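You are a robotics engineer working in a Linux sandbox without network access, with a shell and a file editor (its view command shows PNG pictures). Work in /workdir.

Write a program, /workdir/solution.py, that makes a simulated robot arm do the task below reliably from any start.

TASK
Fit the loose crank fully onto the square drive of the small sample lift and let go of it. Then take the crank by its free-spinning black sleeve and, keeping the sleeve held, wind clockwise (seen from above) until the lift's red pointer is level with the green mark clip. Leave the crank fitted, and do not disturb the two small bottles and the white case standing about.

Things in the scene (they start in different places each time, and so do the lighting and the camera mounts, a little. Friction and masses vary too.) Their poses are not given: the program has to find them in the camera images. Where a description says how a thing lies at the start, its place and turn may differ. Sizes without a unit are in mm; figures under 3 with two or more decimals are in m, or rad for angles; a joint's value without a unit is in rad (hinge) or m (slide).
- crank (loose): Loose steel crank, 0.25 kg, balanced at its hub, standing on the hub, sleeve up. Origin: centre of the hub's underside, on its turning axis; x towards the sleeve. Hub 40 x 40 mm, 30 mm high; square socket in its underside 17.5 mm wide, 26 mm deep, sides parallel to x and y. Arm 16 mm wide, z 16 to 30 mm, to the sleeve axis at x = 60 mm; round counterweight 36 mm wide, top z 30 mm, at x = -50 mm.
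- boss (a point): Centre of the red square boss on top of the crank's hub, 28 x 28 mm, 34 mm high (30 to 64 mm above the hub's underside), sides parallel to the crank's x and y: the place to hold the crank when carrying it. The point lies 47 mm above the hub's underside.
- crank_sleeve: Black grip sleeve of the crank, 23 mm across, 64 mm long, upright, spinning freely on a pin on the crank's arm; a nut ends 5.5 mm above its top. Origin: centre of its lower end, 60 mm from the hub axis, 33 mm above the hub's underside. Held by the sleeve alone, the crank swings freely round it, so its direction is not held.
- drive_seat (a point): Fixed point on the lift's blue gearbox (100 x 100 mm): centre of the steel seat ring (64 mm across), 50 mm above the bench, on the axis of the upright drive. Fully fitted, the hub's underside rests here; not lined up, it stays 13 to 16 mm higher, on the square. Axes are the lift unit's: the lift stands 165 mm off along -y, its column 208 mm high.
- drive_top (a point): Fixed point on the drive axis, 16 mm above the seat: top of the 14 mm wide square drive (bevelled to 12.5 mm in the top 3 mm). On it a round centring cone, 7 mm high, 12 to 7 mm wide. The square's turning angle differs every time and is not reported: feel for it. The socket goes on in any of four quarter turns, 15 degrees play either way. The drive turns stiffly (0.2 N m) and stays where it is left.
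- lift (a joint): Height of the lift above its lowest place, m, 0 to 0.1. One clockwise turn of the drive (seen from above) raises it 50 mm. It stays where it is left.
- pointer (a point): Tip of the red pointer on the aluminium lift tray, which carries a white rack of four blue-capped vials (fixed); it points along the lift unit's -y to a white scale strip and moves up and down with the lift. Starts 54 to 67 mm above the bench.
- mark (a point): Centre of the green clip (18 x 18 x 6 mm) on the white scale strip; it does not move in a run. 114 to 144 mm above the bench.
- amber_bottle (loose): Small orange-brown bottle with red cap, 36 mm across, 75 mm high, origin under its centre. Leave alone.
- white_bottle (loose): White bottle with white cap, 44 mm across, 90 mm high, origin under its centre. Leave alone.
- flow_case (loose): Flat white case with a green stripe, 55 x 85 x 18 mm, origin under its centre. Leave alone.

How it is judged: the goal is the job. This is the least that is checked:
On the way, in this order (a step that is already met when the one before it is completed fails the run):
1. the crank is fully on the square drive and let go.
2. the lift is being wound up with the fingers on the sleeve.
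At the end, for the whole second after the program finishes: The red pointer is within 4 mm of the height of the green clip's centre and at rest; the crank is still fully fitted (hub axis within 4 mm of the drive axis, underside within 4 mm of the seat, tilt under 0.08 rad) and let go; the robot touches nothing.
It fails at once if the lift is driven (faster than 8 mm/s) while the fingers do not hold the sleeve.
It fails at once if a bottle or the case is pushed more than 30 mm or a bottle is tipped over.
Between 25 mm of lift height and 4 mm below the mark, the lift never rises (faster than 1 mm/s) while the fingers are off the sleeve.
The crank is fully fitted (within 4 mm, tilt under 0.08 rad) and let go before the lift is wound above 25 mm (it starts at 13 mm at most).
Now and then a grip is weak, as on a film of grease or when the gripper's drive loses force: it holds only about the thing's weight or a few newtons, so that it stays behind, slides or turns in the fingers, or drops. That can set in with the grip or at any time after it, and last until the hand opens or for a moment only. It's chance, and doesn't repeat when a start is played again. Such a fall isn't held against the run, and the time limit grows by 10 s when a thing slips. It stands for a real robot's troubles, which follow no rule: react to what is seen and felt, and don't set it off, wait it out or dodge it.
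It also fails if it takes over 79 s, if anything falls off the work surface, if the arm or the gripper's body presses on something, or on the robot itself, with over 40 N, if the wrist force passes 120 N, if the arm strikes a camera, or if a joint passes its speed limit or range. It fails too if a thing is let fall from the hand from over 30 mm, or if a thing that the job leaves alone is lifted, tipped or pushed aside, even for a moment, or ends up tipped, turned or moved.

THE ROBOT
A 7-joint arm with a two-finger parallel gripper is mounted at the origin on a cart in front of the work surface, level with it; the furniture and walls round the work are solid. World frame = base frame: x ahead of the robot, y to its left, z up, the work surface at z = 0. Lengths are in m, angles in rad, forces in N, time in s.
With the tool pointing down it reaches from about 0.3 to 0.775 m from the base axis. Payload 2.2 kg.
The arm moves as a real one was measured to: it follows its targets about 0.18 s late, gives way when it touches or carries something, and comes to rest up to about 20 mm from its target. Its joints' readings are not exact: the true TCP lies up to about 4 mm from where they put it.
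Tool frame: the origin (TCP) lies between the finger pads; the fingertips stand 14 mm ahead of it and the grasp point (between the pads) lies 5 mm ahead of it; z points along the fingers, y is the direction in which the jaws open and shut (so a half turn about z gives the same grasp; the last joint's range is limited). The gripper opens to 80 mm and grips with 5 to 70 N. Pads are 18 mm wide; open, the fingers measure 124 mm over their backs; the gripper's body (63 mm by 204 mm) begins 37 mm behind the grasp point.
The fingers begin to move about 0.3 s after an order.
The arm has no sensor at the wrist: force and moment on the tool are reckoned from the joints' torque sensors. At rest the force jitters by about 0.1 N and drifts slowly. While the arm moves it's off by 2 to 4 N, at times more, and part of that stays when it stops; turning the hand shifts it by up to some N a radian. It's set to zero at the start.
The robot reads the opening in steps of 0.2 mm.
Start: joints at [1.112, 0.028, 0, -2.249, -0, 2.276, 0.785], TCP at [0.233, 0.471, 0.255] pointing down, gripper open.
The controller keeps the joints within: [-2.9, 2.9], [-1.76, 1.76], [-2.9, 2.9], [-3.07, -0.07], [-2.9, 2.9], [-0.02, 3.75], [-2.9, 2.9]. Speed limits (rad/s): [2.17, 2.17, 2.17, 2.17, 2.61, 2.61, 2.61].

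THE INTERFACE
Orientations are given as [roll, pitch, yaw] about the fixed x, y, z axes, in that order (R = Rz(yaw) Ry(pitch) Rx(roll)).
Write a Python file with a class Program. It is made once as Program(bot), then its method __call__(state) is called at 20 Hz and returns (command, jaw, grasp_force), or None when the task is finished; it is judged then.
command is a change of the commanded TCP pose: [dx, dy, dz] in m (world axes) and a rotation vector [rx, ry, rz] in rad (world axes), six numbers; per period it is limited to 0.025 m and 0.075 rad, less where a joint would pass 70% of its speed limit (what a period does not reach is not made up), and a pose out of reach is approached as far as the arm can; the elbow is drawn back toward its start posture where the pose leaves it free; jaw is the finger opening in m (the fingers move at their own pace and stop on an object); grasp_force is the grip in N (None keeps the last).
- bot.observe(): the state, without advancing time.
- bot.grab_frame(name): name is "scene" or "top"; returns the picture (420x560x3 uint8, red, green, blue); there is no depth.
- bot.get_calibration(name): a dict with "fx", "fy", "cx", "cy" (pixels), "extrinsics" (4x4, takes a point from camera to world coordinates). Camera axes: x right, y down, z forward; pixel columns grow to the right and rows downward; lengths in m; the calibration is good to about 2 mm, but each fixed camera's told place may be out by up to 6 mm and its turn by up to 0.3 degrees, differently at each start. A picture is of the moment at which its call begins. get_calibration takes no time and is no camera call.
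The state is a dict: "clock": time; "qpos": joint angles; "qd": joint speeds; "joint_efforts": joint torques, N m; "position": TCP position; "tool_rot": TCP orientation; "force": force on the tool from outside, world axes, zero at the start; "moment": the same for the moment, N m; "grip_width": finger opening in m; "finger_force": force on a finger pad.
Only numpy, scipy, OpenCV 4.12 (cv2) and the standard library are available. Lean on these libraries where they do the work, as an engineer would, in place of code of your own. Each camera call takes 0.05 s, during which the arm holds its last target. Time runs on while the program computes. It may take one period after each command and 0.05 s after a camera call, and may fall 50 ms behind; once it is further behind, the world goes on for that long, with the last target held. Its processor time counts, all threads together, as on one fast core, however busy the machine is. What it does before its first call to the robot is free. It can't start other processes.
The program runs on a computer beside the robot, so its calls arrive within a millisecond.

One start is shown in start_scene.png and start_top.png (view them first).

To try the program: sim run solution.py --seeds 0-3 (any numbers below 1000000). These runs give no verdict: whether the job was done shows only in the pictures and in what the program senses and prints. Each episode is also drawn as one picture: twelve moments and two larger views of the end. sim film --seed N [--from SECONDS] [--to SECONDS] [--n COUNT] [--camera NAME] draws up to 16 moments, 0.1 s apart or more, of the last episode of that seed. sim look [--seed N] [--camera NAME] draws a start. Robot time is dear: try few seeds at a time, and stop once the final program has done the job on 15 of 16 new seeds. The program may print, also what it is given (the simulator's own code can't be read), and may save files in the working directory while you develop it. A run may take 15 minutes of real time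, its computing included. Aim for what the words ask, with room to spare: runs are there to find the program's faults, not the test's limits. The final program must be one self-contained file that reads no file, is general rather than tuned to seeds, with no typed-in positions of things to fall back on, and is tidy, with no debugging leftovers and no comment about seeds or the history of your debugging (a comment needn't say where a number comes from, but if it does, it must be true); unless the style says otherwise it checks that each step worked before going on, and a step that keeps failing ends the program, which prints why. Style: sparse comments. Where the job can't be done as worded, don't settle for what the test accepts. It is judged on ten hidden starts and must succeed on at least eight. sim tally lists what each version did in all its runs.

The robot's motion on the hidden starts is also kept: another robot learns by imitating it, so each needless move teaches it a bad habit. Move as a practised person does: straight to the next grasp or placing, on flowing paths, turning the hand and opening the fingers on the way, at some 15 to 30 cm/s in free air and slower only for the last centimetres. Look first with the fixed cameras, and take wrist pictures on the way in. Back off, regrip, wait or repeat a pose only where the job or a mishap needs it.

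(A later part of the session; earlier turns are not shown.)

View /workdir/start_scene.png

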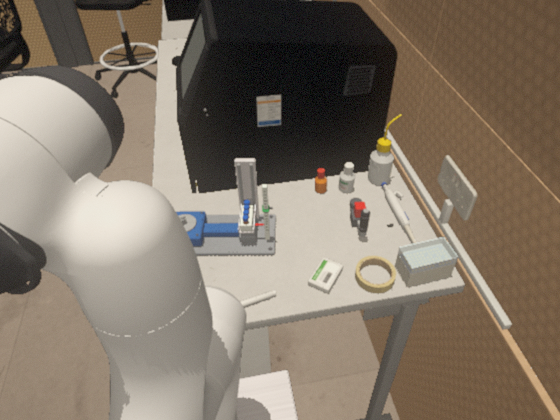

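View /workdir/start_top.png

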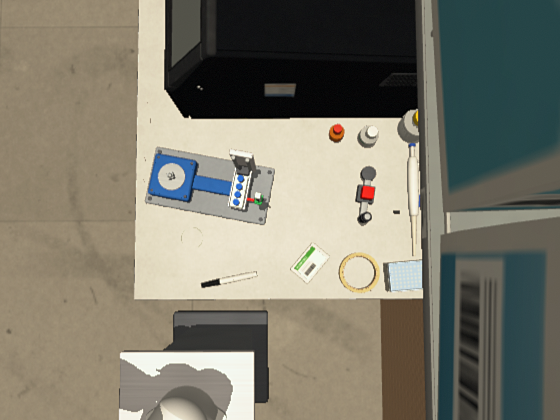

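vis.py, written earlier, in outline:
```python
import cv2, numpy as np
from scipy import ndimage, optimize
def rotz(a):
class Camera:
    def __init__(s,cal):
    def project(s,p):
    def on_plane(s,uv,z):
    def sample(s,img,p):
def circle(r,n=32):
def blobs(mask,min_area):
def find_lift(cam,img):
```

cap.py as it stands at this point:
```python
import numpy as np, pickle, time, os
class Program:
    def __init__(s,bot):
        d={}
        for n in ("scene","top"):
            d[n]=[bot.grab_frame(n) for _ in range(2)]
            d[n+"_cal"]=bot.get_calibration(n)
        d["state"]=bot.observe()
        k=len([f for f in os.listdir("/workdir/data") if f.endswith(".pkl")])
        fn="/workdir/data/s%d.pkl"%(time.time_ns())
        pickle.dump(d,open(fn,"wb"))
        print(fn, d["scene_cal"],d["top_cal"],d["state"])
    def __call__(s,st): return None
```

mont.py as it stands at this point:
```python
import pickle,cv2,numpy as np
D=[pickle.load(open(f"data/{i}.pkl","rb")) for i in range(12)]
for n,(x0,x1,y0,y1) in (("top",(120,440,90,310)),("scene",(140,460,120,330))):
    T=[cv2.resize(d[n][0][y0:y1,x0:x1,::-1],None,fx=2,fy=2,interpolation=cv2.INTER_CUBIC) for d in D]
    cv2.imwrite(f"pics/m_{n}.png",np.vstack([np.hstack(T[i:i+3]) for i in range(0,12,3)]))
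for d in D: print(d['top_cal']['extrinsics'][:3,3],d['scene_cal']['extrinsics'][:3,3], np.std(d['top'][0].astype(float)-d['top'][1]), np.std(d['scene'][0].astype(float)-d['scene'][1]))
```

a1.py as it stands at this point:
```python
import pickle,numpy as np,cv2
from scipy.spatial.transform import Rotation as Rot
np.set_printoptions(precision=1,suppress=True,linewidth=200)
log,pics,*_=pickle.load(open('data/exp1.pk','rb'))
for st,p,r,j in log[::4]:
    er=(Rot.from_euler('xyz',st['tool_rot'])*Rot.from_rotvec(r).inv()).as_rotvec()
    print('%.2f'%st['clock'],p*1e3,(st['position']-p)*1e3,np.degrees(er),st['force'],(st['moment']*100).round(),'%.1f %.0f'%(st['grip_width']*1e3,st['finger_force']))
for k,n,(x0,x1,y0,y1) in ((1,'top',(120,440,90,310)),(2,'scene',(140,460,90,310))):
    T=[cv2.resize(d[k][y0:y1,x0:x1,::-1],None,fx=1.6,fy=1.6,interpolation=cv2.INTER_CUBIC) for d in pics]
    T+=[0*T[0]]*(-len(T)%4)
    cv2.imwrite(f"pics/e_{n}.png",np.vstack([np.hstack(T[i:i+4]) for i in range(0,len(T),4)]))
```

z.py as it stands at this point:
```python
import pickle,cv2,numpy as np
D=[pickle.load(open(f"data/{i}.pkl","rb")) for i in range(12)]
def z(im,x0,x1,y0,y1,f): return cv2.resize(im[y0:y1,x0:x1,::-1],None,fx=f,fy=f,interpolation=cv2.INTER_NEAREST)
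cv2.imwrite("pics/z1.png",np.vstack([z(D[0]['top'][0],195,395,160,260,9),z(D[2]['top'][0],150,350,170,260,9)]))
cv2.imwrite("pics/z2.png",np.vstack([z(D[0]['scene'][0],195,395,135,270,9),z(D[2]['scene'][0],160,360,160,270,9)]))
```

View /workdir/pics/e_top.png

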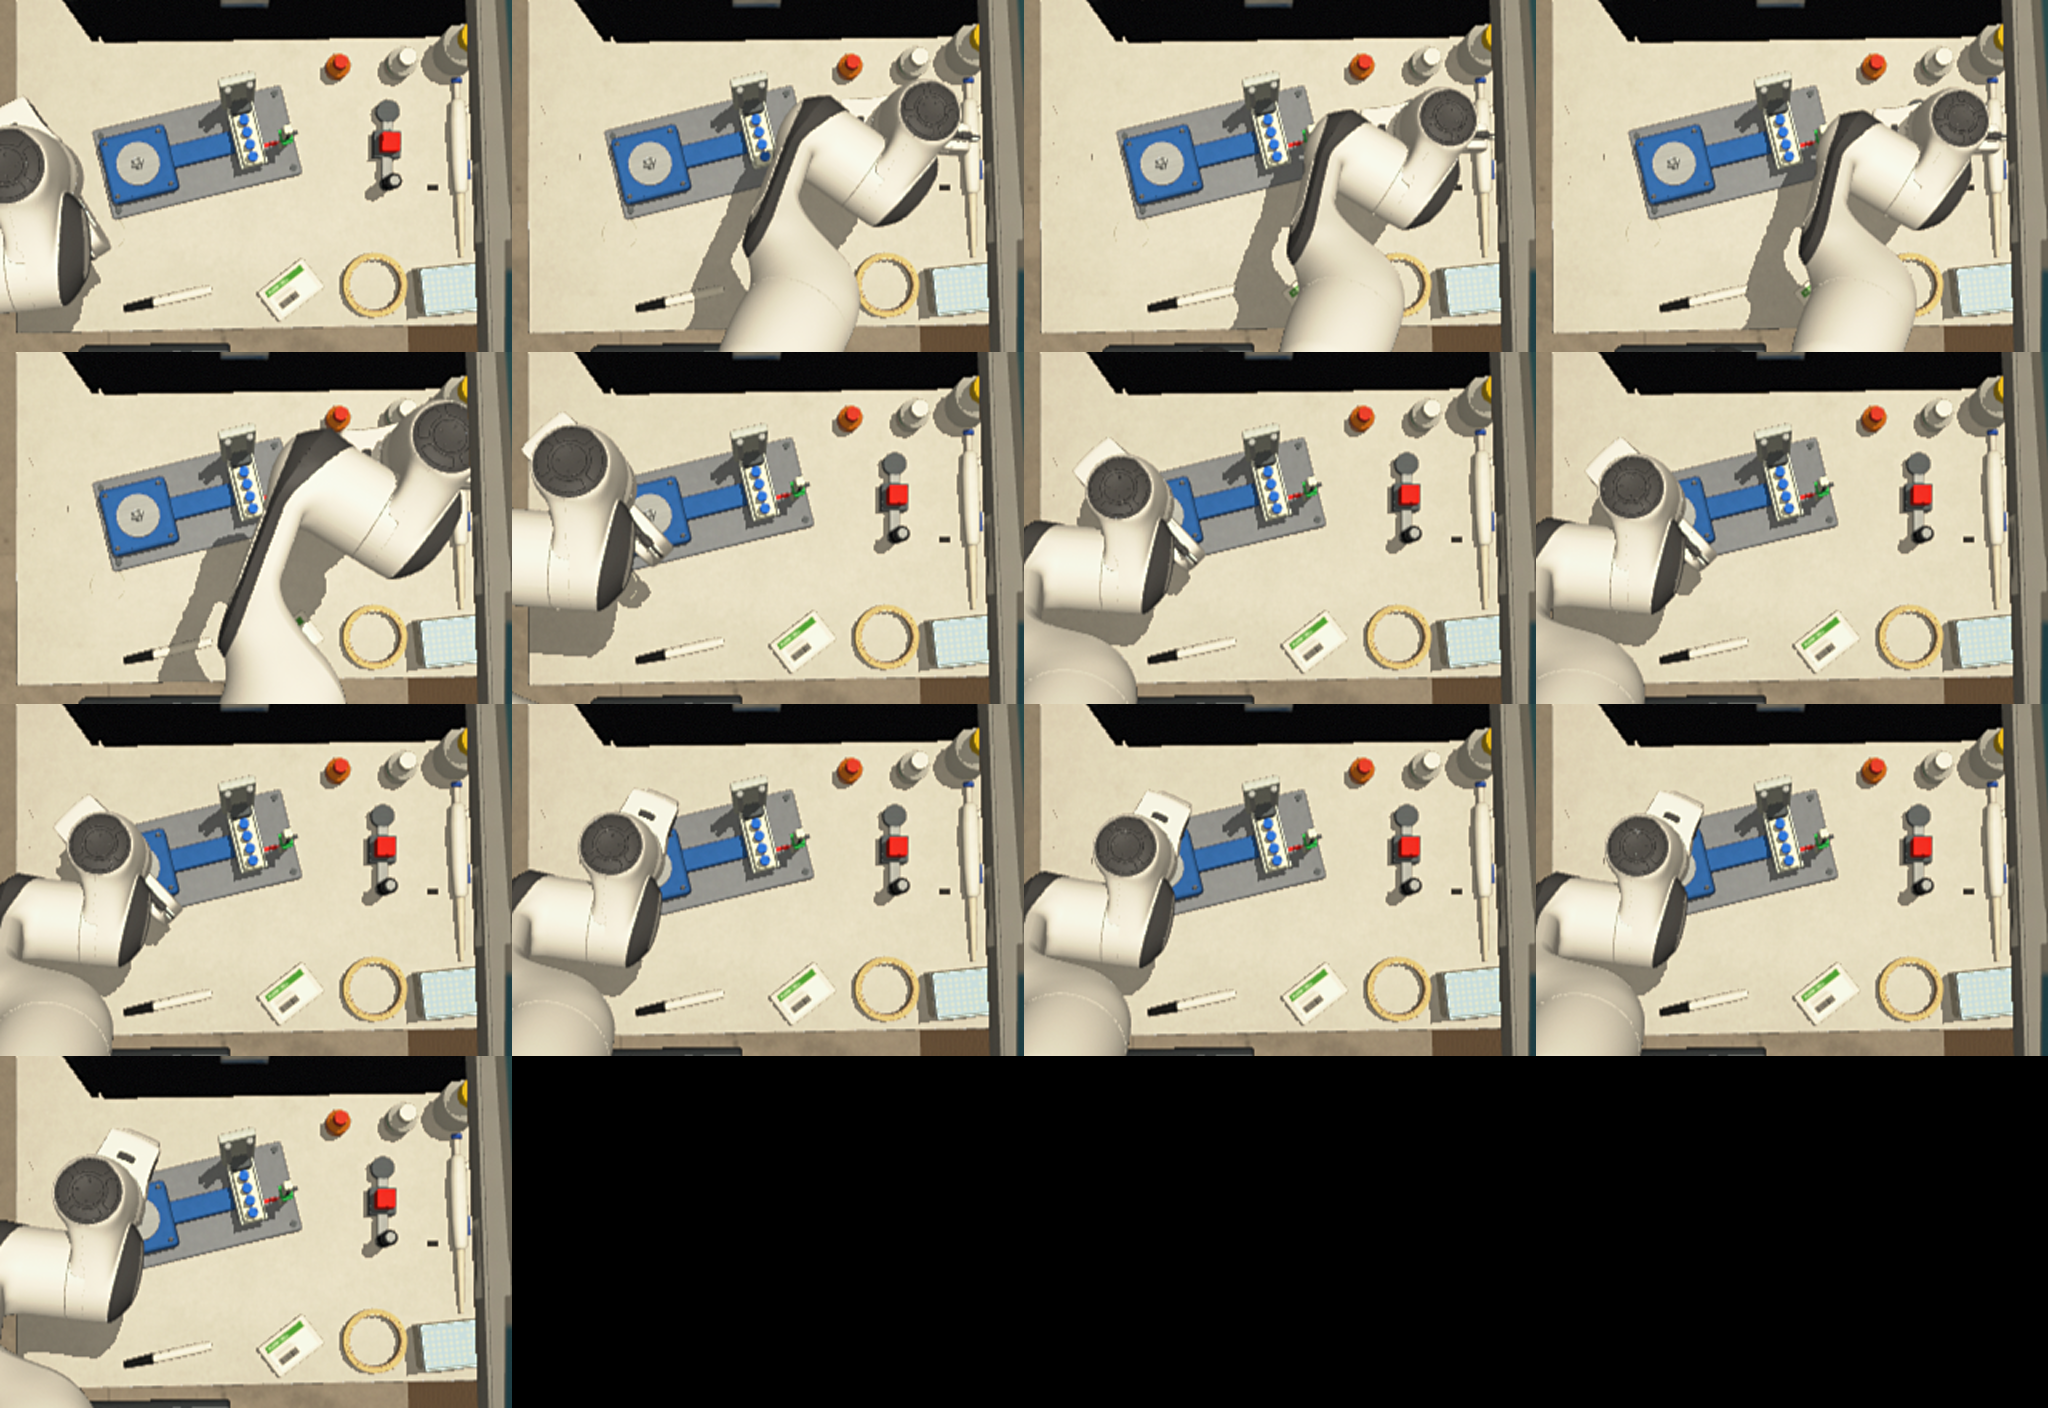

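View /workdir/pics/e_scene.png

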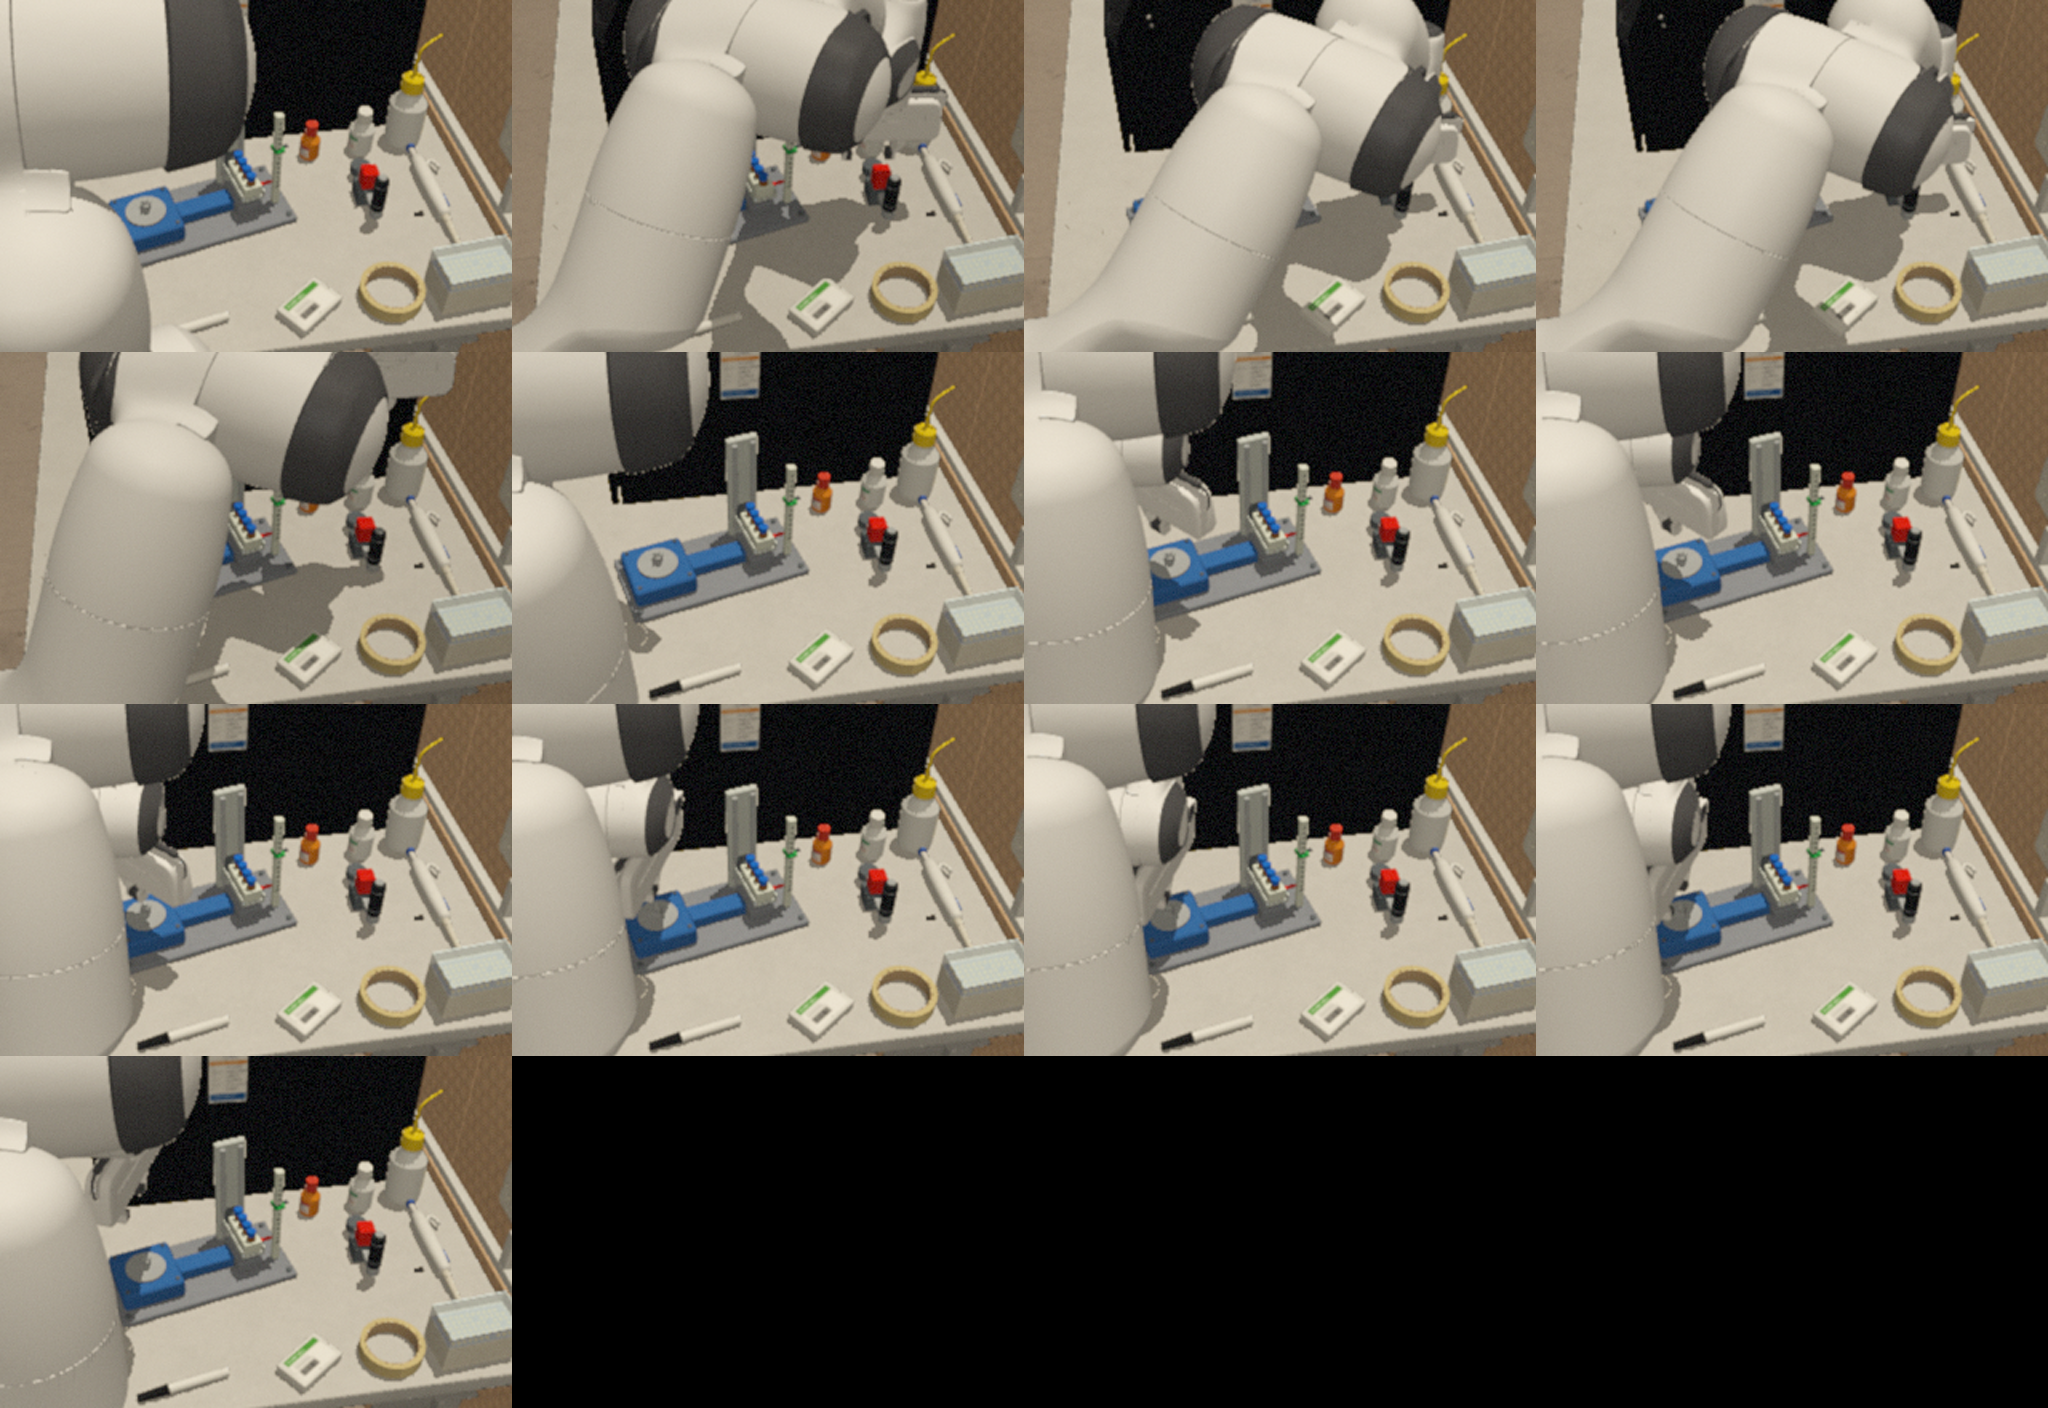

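```bash
cd /workdir; cat > a2.py <<'E'
import pickle,numpy as np,cv2
from vis import *
from scipy.spatial.transform import Rotation as Rot
np.set_printoptions(precision=2,suppress=True,linewidth=200)
log,pics,lift,cr,ct,cs=pickle.load(open('data/exp1.pk','rb'))
for st,p,r,j in log[:110:6]: print('%.2f'%st['clock'],st['qpos'],st['qd'])
for st,p,r,j in log:
    if 12.5<st['clock']<13.1: print('%.2f'%st['clock'],st['grip_width'],st['finger_force'])
for st,p,r,j in log[::3]:
    if 34.4<st['clock']<38.4: print('%.2f'%st['clock'],st['qpos'][6].round(2),st['joint_efforts'],st['moment'])
cam=Camera(ct)
for t,im,_,st in pics:
    R=Rot.from_euler('xyz',st['tool_rot']).as_matrix(); g=im.mean(2)
    c=st['position']-R[:,2]*0.29
    def cost(x):
        P=c+[x[0]*1e-3,x[1]*1e-3,0]
        return (cam.sample(g,P+circle(x[2]*1e-3-.0015,64)@R.T)-cam.sample(g,P+circle(x[2]*1e-3+.0015,64)@R.T)).mean()
    x0=min(([a,b,r] for a in range(-14,15,2) for b in range(-14,15,2) for r in (32,34,36,38,40)),key=cost)
    o=optimize.minimize(cost,x0,method='Powell'); print(t,st['position'],o.x,o.fun)
T=[]
for t,im,_,st in pics[1:9:2]:
    R=Rot.from_euler('xyz',st['tool_rot']).as_matrix(); u=cam.project(st['position']-R[:,2]*0.29).astype(int)
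    T.append(cv2.resize(im[u[1]-35:u[1]+35,u[0]-35:u[0]+35,::-1],None,fx=6,fy=6,interpolation=0))
cv2.imwrite('pics/z1.png',np.hstack(T))
E
python3 a2.py; sim run cap.py --seeds 12-35 | grep -E "^seed|pkl" | awk '/^seed/{s=$2; sub(":","",s)} /pkl/{print "mv",$1,"data/" s ".pkl"}' | sh; ls data
```

View /workdir/pics/z1.png

```text
0.05 [ 1.11  0.03  0.   -2.25 -0.    2.28  0.79] [-0.  0. -0.  0.  0. -0.  0.]
0.35 [ 1.11  0.03 -0.   -2.25  0.    2.28  0.79] [ 0.   -0.   -0.01 -0.01 -0.    0.    0.  ]
0.65 [ 1.09  0.01 -0.03 -2.28  0.    2.28  0.68] [-0.19 -0.23 -0.19 -0.27 -0.   -0.   -0.77]
0.95 [ 1.   -0.11 -0.13 -2.4  -0.02  2.28  0.34] [-0.41 -0.53 -0.48 -0.47 -0.2  -0.   -1.49]
1.25 [ 0.86 -0.25 -0.31 -2.5  -0.11  2.26 -0.17] [-0.44 -0.34 -0.71 -0.13 -0.32 -0.13 -1.8 ]
1.55 [ 0.73 -0.3  -0.49 -2.5  -0.16  2.24 -0.7 ] [-0.37 -0.   -0.49  0.15 -0.03 -0.05 -1.57]
1.85 [ 0.64 -0.27 -0.58 -2.43 -0.16  2.22 -1.05] [-0.25  0.19 -0.1   0.24 -0.   -0.04 -0.76]
2.15 [ 0.59 -0.22 -0.58 -2.38 -0.15  2.21 -1.17] [-0.17  0.11  0.15  0.06  0.06  0.   -0.12]
2.45 [ 0.54 -0.2  -0.52 -2.38 -0.13  2.21 -1.19] [-0.19  0.02  0.19  0.    0.05  0.   -0.04]
2.75 [ 0.48 -0.2  -0.47 -2.38 -0.12  2.21 -1.2 ] [-0.17  0.01  0.17 -0.    0.04  0.   -0.03]
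3.15 [ 0.43 -0.19 -0.42 -2.38 -0.11  2.21 -1.21] [-0.15  0.02  0.11  0.    0.03  0.   -0.14]
3.45 [ 0.36 -0.18 -0.41 -2.37 -0.1   2.21 -1.35] [-0.34  0.1  -0.01  0.09  0.04  0.   -0.8 ]
3.75 [ 0.25 -0.12 -0.46 -2.31 -0.07  2.21 -1.7 ] [-0.43  0.34 -0.25  0.33  0.21  0.   -1.57]
4.05 [ 0.12  0.03 -0.53 -2.16  0.03  2.21 -2.23] [-0.55  0.66 -0.14  0.67  0.43 -0.1  -1.81]
4.35 [-0.08  0.25 -0.52 -1.92  0.15  2.15 -2.71] [-0.78  0.68  0.29  0.86  0.2  -0.25 -1.24]
4.65 [-0.44  0.38 -0.21 -1.72  0.08  2.1  -2.85] [-1.35  0.26  1.41  0.43 -0.59 -0.11 -0.  ]
4.95 [-0.68  0.43  0.03 -1.64 -0.02  2.07 -2.85] [-0.22  0.03  0.22  0.1  -0.06 -0.05  0.  ]
5.25 [-0.69  0.43  0.06 -1.63 -0.02  2.07 -2.85] [-0.    0.    0.02 -0.   -0.   -0.   -0.  ]
5.55 [-0.69  0.43  0.06 -1.63 -0.03  2.07 -2.85] [-0. -0.  0.  0. -0. -0. -0.]
12.55 0.048804999999999994 0.0
12.60 0.044265 0.37424233742058277
12.65 0.039271 0.31655196100473404
12.70 0.034276999999999995 0.3223830834031105
12.75 0.029283 0.32259934995636286
12.80 0.028148 38.97554973827255
12.85 0.028148 38.97184489251799
12.90 0.028148 38.97226783393535
12.95 0.028148 38.97405763178767
13.00 0.027920999999999998 18.010427355766296
13.05 0.027920999999999998 15.617985427379608
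34.45 -1.61 [ -3.8  -33.62  -3.21  16.84   0.89   2.72  -0.85] [ 0.14 -0.   -0.35]
34.70 -1.61 [ -3.82 -33.61  -3.21  16.84   0.88   2.72  -0.85] [ 0.16 -0.   -0.35]
34.85 -1.61 [ -3.84 -33.59  -3.3   16.79   0.89   2.71  -0.75] [ 0.15 -0.01 -0.36]
35.00 -1.61 [ -3.81 -33.49  -3.51  16.74   0.9    2.72  -0.43] [ 0.17  0.01 -0.33]
35.15 -1.61 [ -3.83 -33.45  -3.89  16.76   0.92   2.74   0.15] [ 0.19  0.   -0.34]
35.30 -1.59 [ -3.28 -33.64  -3.87  16.84   0.89   2.76   0.23] [ 0.16  0.   -0.34]
35.45 -1.55 [ -2.45 -33.94  -3.55  17.29   1.01   2.89   0.34] [ 0.11  0.   -0.23]
35.60 -1.48 [ -2.42 -34.01  -3.52  17.14   1.04   2.84   0.35] [ 0.07 -0.   -0.23]
35.75 -1.4 [ -2.47 -33.58  -3.65  16.78   1.04   2.79   0.38] [ 0.13  0.   -0.19]
35.90 -1.31 [ -2.33 -33.38  -3.6   16.53   1.07   2.72   0.41] [ 0.15  0.   -0.16]
36.05 -1.21 [ -2.03 -32.79  -3.44  16.1    1.06   2.62   0.46] [ 0.22 -0.   -0.12]
36.20 -1.1 [ -2.08 -33.49  -3.58  16.73   1.18   2.77   0.54] [ 0.11  0.01 -0.03]
36.35 -1.0 [ -1.8  -33.34  -3.4   16.53   1.18   2.71   0.54] [ 0.13 -0.01 -0.01]
36.50 -0.89 [ -0.99 -34.17  -2.65  17.     1.21   2.82   0.5 ] [-0.04  0.03 -0.03]
36.65 -0.79 [ -0.65 -34.08  -2.39  16.89   1.18   2.76   0.48] [-0.05  0.04 -0.04]
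36.80 -0.7 [ -0.42 -34.06  -2.23  16.85   1.16   2.74   0.46] [-0.05  0.03 -0.06]
36.95 -0.63 [  0.09 -33.33  -1.75  16.53   1.1    2.6    0.46] [ 0.03 -0.   -0.05]
37.10 -0.57 [  0.06 -33.34  -1.81  16.73   1.1    2.64   0.49] [0.06 0.   0.  ]
37.25 -0.53 [  0.13 -33.84  -1.62  17.     1.02   2.73   0.47] [-0.02  0.04 -0.03]
37.40 -0.5 [ -0.33 -34.03  -1.67  17.04   0.93   2.75   0.47] [-0.04  0.06 -0.02]
37.55 -0.49 [ -0.5  -33.94  -1.26  16.98   0.78   2.73   0.47] [-0.03  0.05 -0.02]
37.70 -0.48 [ -0.84 -34.01  -1.    17.02   0.64   2.74   0.49] [-0.03  0.04 -0.02]
37.85 -0.48 [ -1.14 -34.04  -0.73  17.07   0.5    2.77   0.5 ] [-0.03  0.05 -0.01]
38.00 -0.48 [ -1.41 -34.01  -0.5   17.02   0.36   2.75   0.5 ] [-0.03  0.05 -0.01]
38.25 -0.48 [ -1.44 -33.99  -0.41  16.86   0.19   2.71   0.46] [-0.04  0.05 -0.06]
2.75 [0.47 0.   0.29] [-4.28 -0.86 33.27] -106.14328239599803
7.45 [ 0.54 -0.41  0.11] [-7.65  7.26 32.48] -98.35897112687536
12.05 [ 0.54 -0.43  0.05] [-7.24  6.93 32.73] -97.8049110744516
13.35 [ 0.54 -0.43  0.05] [-7.06  6.91 32.72] -96.79759556865218
15.45 [ 0.54 -0.41  0.28] [-7.42  6.92 32.49] -73.37177411833207
18.05 [ 0.52 -0.04  0.28] [-6.34  0.62 33.26] -117.24592352280442
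22.35 [ 0.52 -0.06  0.14] [-5.23  1.52 33.47] -104.66031918180053
32.35 [ 0.52 -0.05  0.14] [-5.46  1.48 33.42] -108.05807021862313
34.45 [ 0.52 -0.05  0.11] [-5.21  1.64 33.48] -106.45649915821619
38.05 [ 0.52 -0.06  0.11] [-5.49  1.46 33.37] -98.52485909244248
39.65 [ 0.52 -0.06  0.1 ] [-5.33  1.61 33.41] -100.38841611179332
40.75 [ 0.52 -0.06  0.1 ] [-5.32  1.57 33.37] -101.27348648051975
42.35 [ 0.52 -0.06  0.19] [-5.26  1.2  33.47] -105.38076638128318
0.pkl
1.pkl
10.pkl
11.pkl
12.pkl
13.pkl
14.pkl
15.pkl
16.pkl
17.pkl
18.pkl
19.pkl
2.pkl
20.pkl
21.pkl
22.pkl
23.pkl
24.pkl
25.pkl
26.pkl
27.pkl
28.pkl
29.pkl
3.pkl
30.pkl
31.pkl
32.pkl
33.pkl
34.pkl
35.pkl
4.pkl
5.pkl
6.pkl
7.pkl
8.pkl
9.pkl
exp1.pk
```

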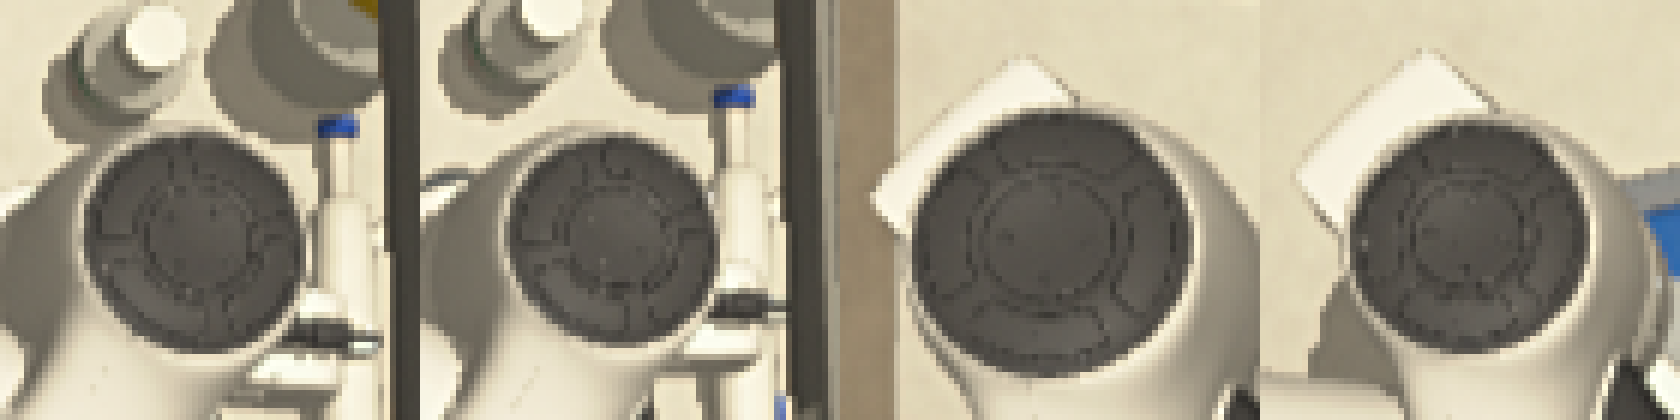

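```bash
cd /workdir; cat > mont.py <<'E'
import pickle,cv2,numpy as np
from vis import *
D=[pickle.load(open(f"data/{i}.pkl","rb")) for i in range(12,36)]
for n,(x0,x1,y0,y1) in (("top",(120,440,90,310)),("scene",(140,460,120,330))):
    T=[cv2.resize(d[n][0][y0:y1,x0:x1,::-1],None,fx=1.5,fy=1.5,interpolation=cv2.INTER_CUBIC) for d in D]
    cv2.imwrite(f"pics/m_{n}.png",np.vstack([np.hstack(T[i:i+4]) for i in range(0,24,4)]))
for i,d in enumerate(D):
    cam=Camera(d['top_cal']); im=d['top'][0]
    p,y=find_lift(cam,im); c=find_crank(cam,im)
    print(i+12,p.round(4),round(np.degrees(y),1),c[1].round(4),round(np.degrees(c[2])),round(c[0]),c[3])
E
python3 mont.py
```

View /workdir/pics/m_top.png

View /workdir/pics/m_scene.png

```text
12 [ 0.5009 -0.0034  0.05  ] -9.6 [ 0.5601 -0.3012  0.    ] 132 258 147
13 [0.5295 0.014  0.05  ] 10.3 [ 0.4813 -0.3914  0.    ] 36 198 145
14 [0.5389 0.0421 0.05  ] 10.3 [ 0.5921 -0.2561  0.    ] 32 253 170
15 [0.5703 0.004  0.05  ] -13.2 [ 0.4951 -0.3597  0.    ] 158 181 139
16 [ 0.5507 -0.0872  0.05  ] -4.8 [ 0.6022 -0.3835  0.    ] 116 252 157
17 [0.5178 0.0308 0.05  ] nan [ 0.5644 -0.3436  0.    ] 259 146 143
18 [0.5351 0.0576 0.05  ] 1.0 [ 0.467  -0.3868  0.    ] 118 264 151
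19 [ 0.5516 -0.0486  0.05  ] 12.8 [ 0.571 -0.401  0.   ] 116 255 159
20 [ 0.5805 -0.0634  0.05  ] 0.4 [ 0.4271 -0.2574  0.    ] 335 213 148
21 [0.552  0.0469 0.05  ] -11.9 [ 0.5354 -0.4077  0.    ] 54 184 138
22 [ 0.5757 -0.0121  0.05  ] 3.7 [ 0.5532 -0.3392  0.    ] 20 255 151
23 [ 0.5807 -0.0396  0.05  ] -7.5 [ 0.4976 -0.3808  0.    ] 140 178 161
24 [0.4649 0.0535 0.05  ] 0.2 [ 0.5242 -0.2884  0.    ] 124 246 153
25 [0.5593 0.0104 0.05  ] nan [ 0.5874 -0.2977  0.    ] 251 176 143
26 [0.4734 0.0394 0.05  ] -0.2 [ 0.4696 -0.2787  0.    ] 351 246 143
27 [0.5212 0.0467 0.05  ] -5.3 [ 0.5689 -0.2793  0.    ] 154 245 150
28 [0.564  0.0225 0.05  ] -13.7 [ 0.5354 -0.3956  0.    ] 114 281 163
29 [ 0.5372 -0.0396  0.05  ] -6.9 [ 0.526 -0.352  0.   ] 261 249 158
30 [0.4975 0.0285 0.05  ] 2.6 [ 0.5879 -0.2948  0.    ] 36 206 150
31 [0.5852 0.0306 0.05  ] -1.5 [ 0.527  -0.3038  0.    ] 305 211 152
32 [0.4744 0.0371 0.05  ] -5.3 [ 0.4569 -0.2525  0.    ] 343 245 142
33 [ 0.4707 -0.0226  0.05  ] -7.4 [ 0.6042 -0.2943  0.    ] 26 197 152
34 [ 0.5259 -0.0452  0.05  ] 10.0 [ 0.4808 -0.3518  0.    ] 341 176 132
35 [ 0.4258 -0.082   0.05  ] nan [ 0.6185 -0.2438  0.    ] 148 174 134
/workdir/vis.py:38: RuntimeWarning: Mean of empty slice.
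  q=q[np.hypot(q[:,0],q[:,1])>0.08].mean(0)
numpy/_core/_methods.py:136: RuntimeWarning: invalid value encountered in divide
  ret = um.true_divide(
```

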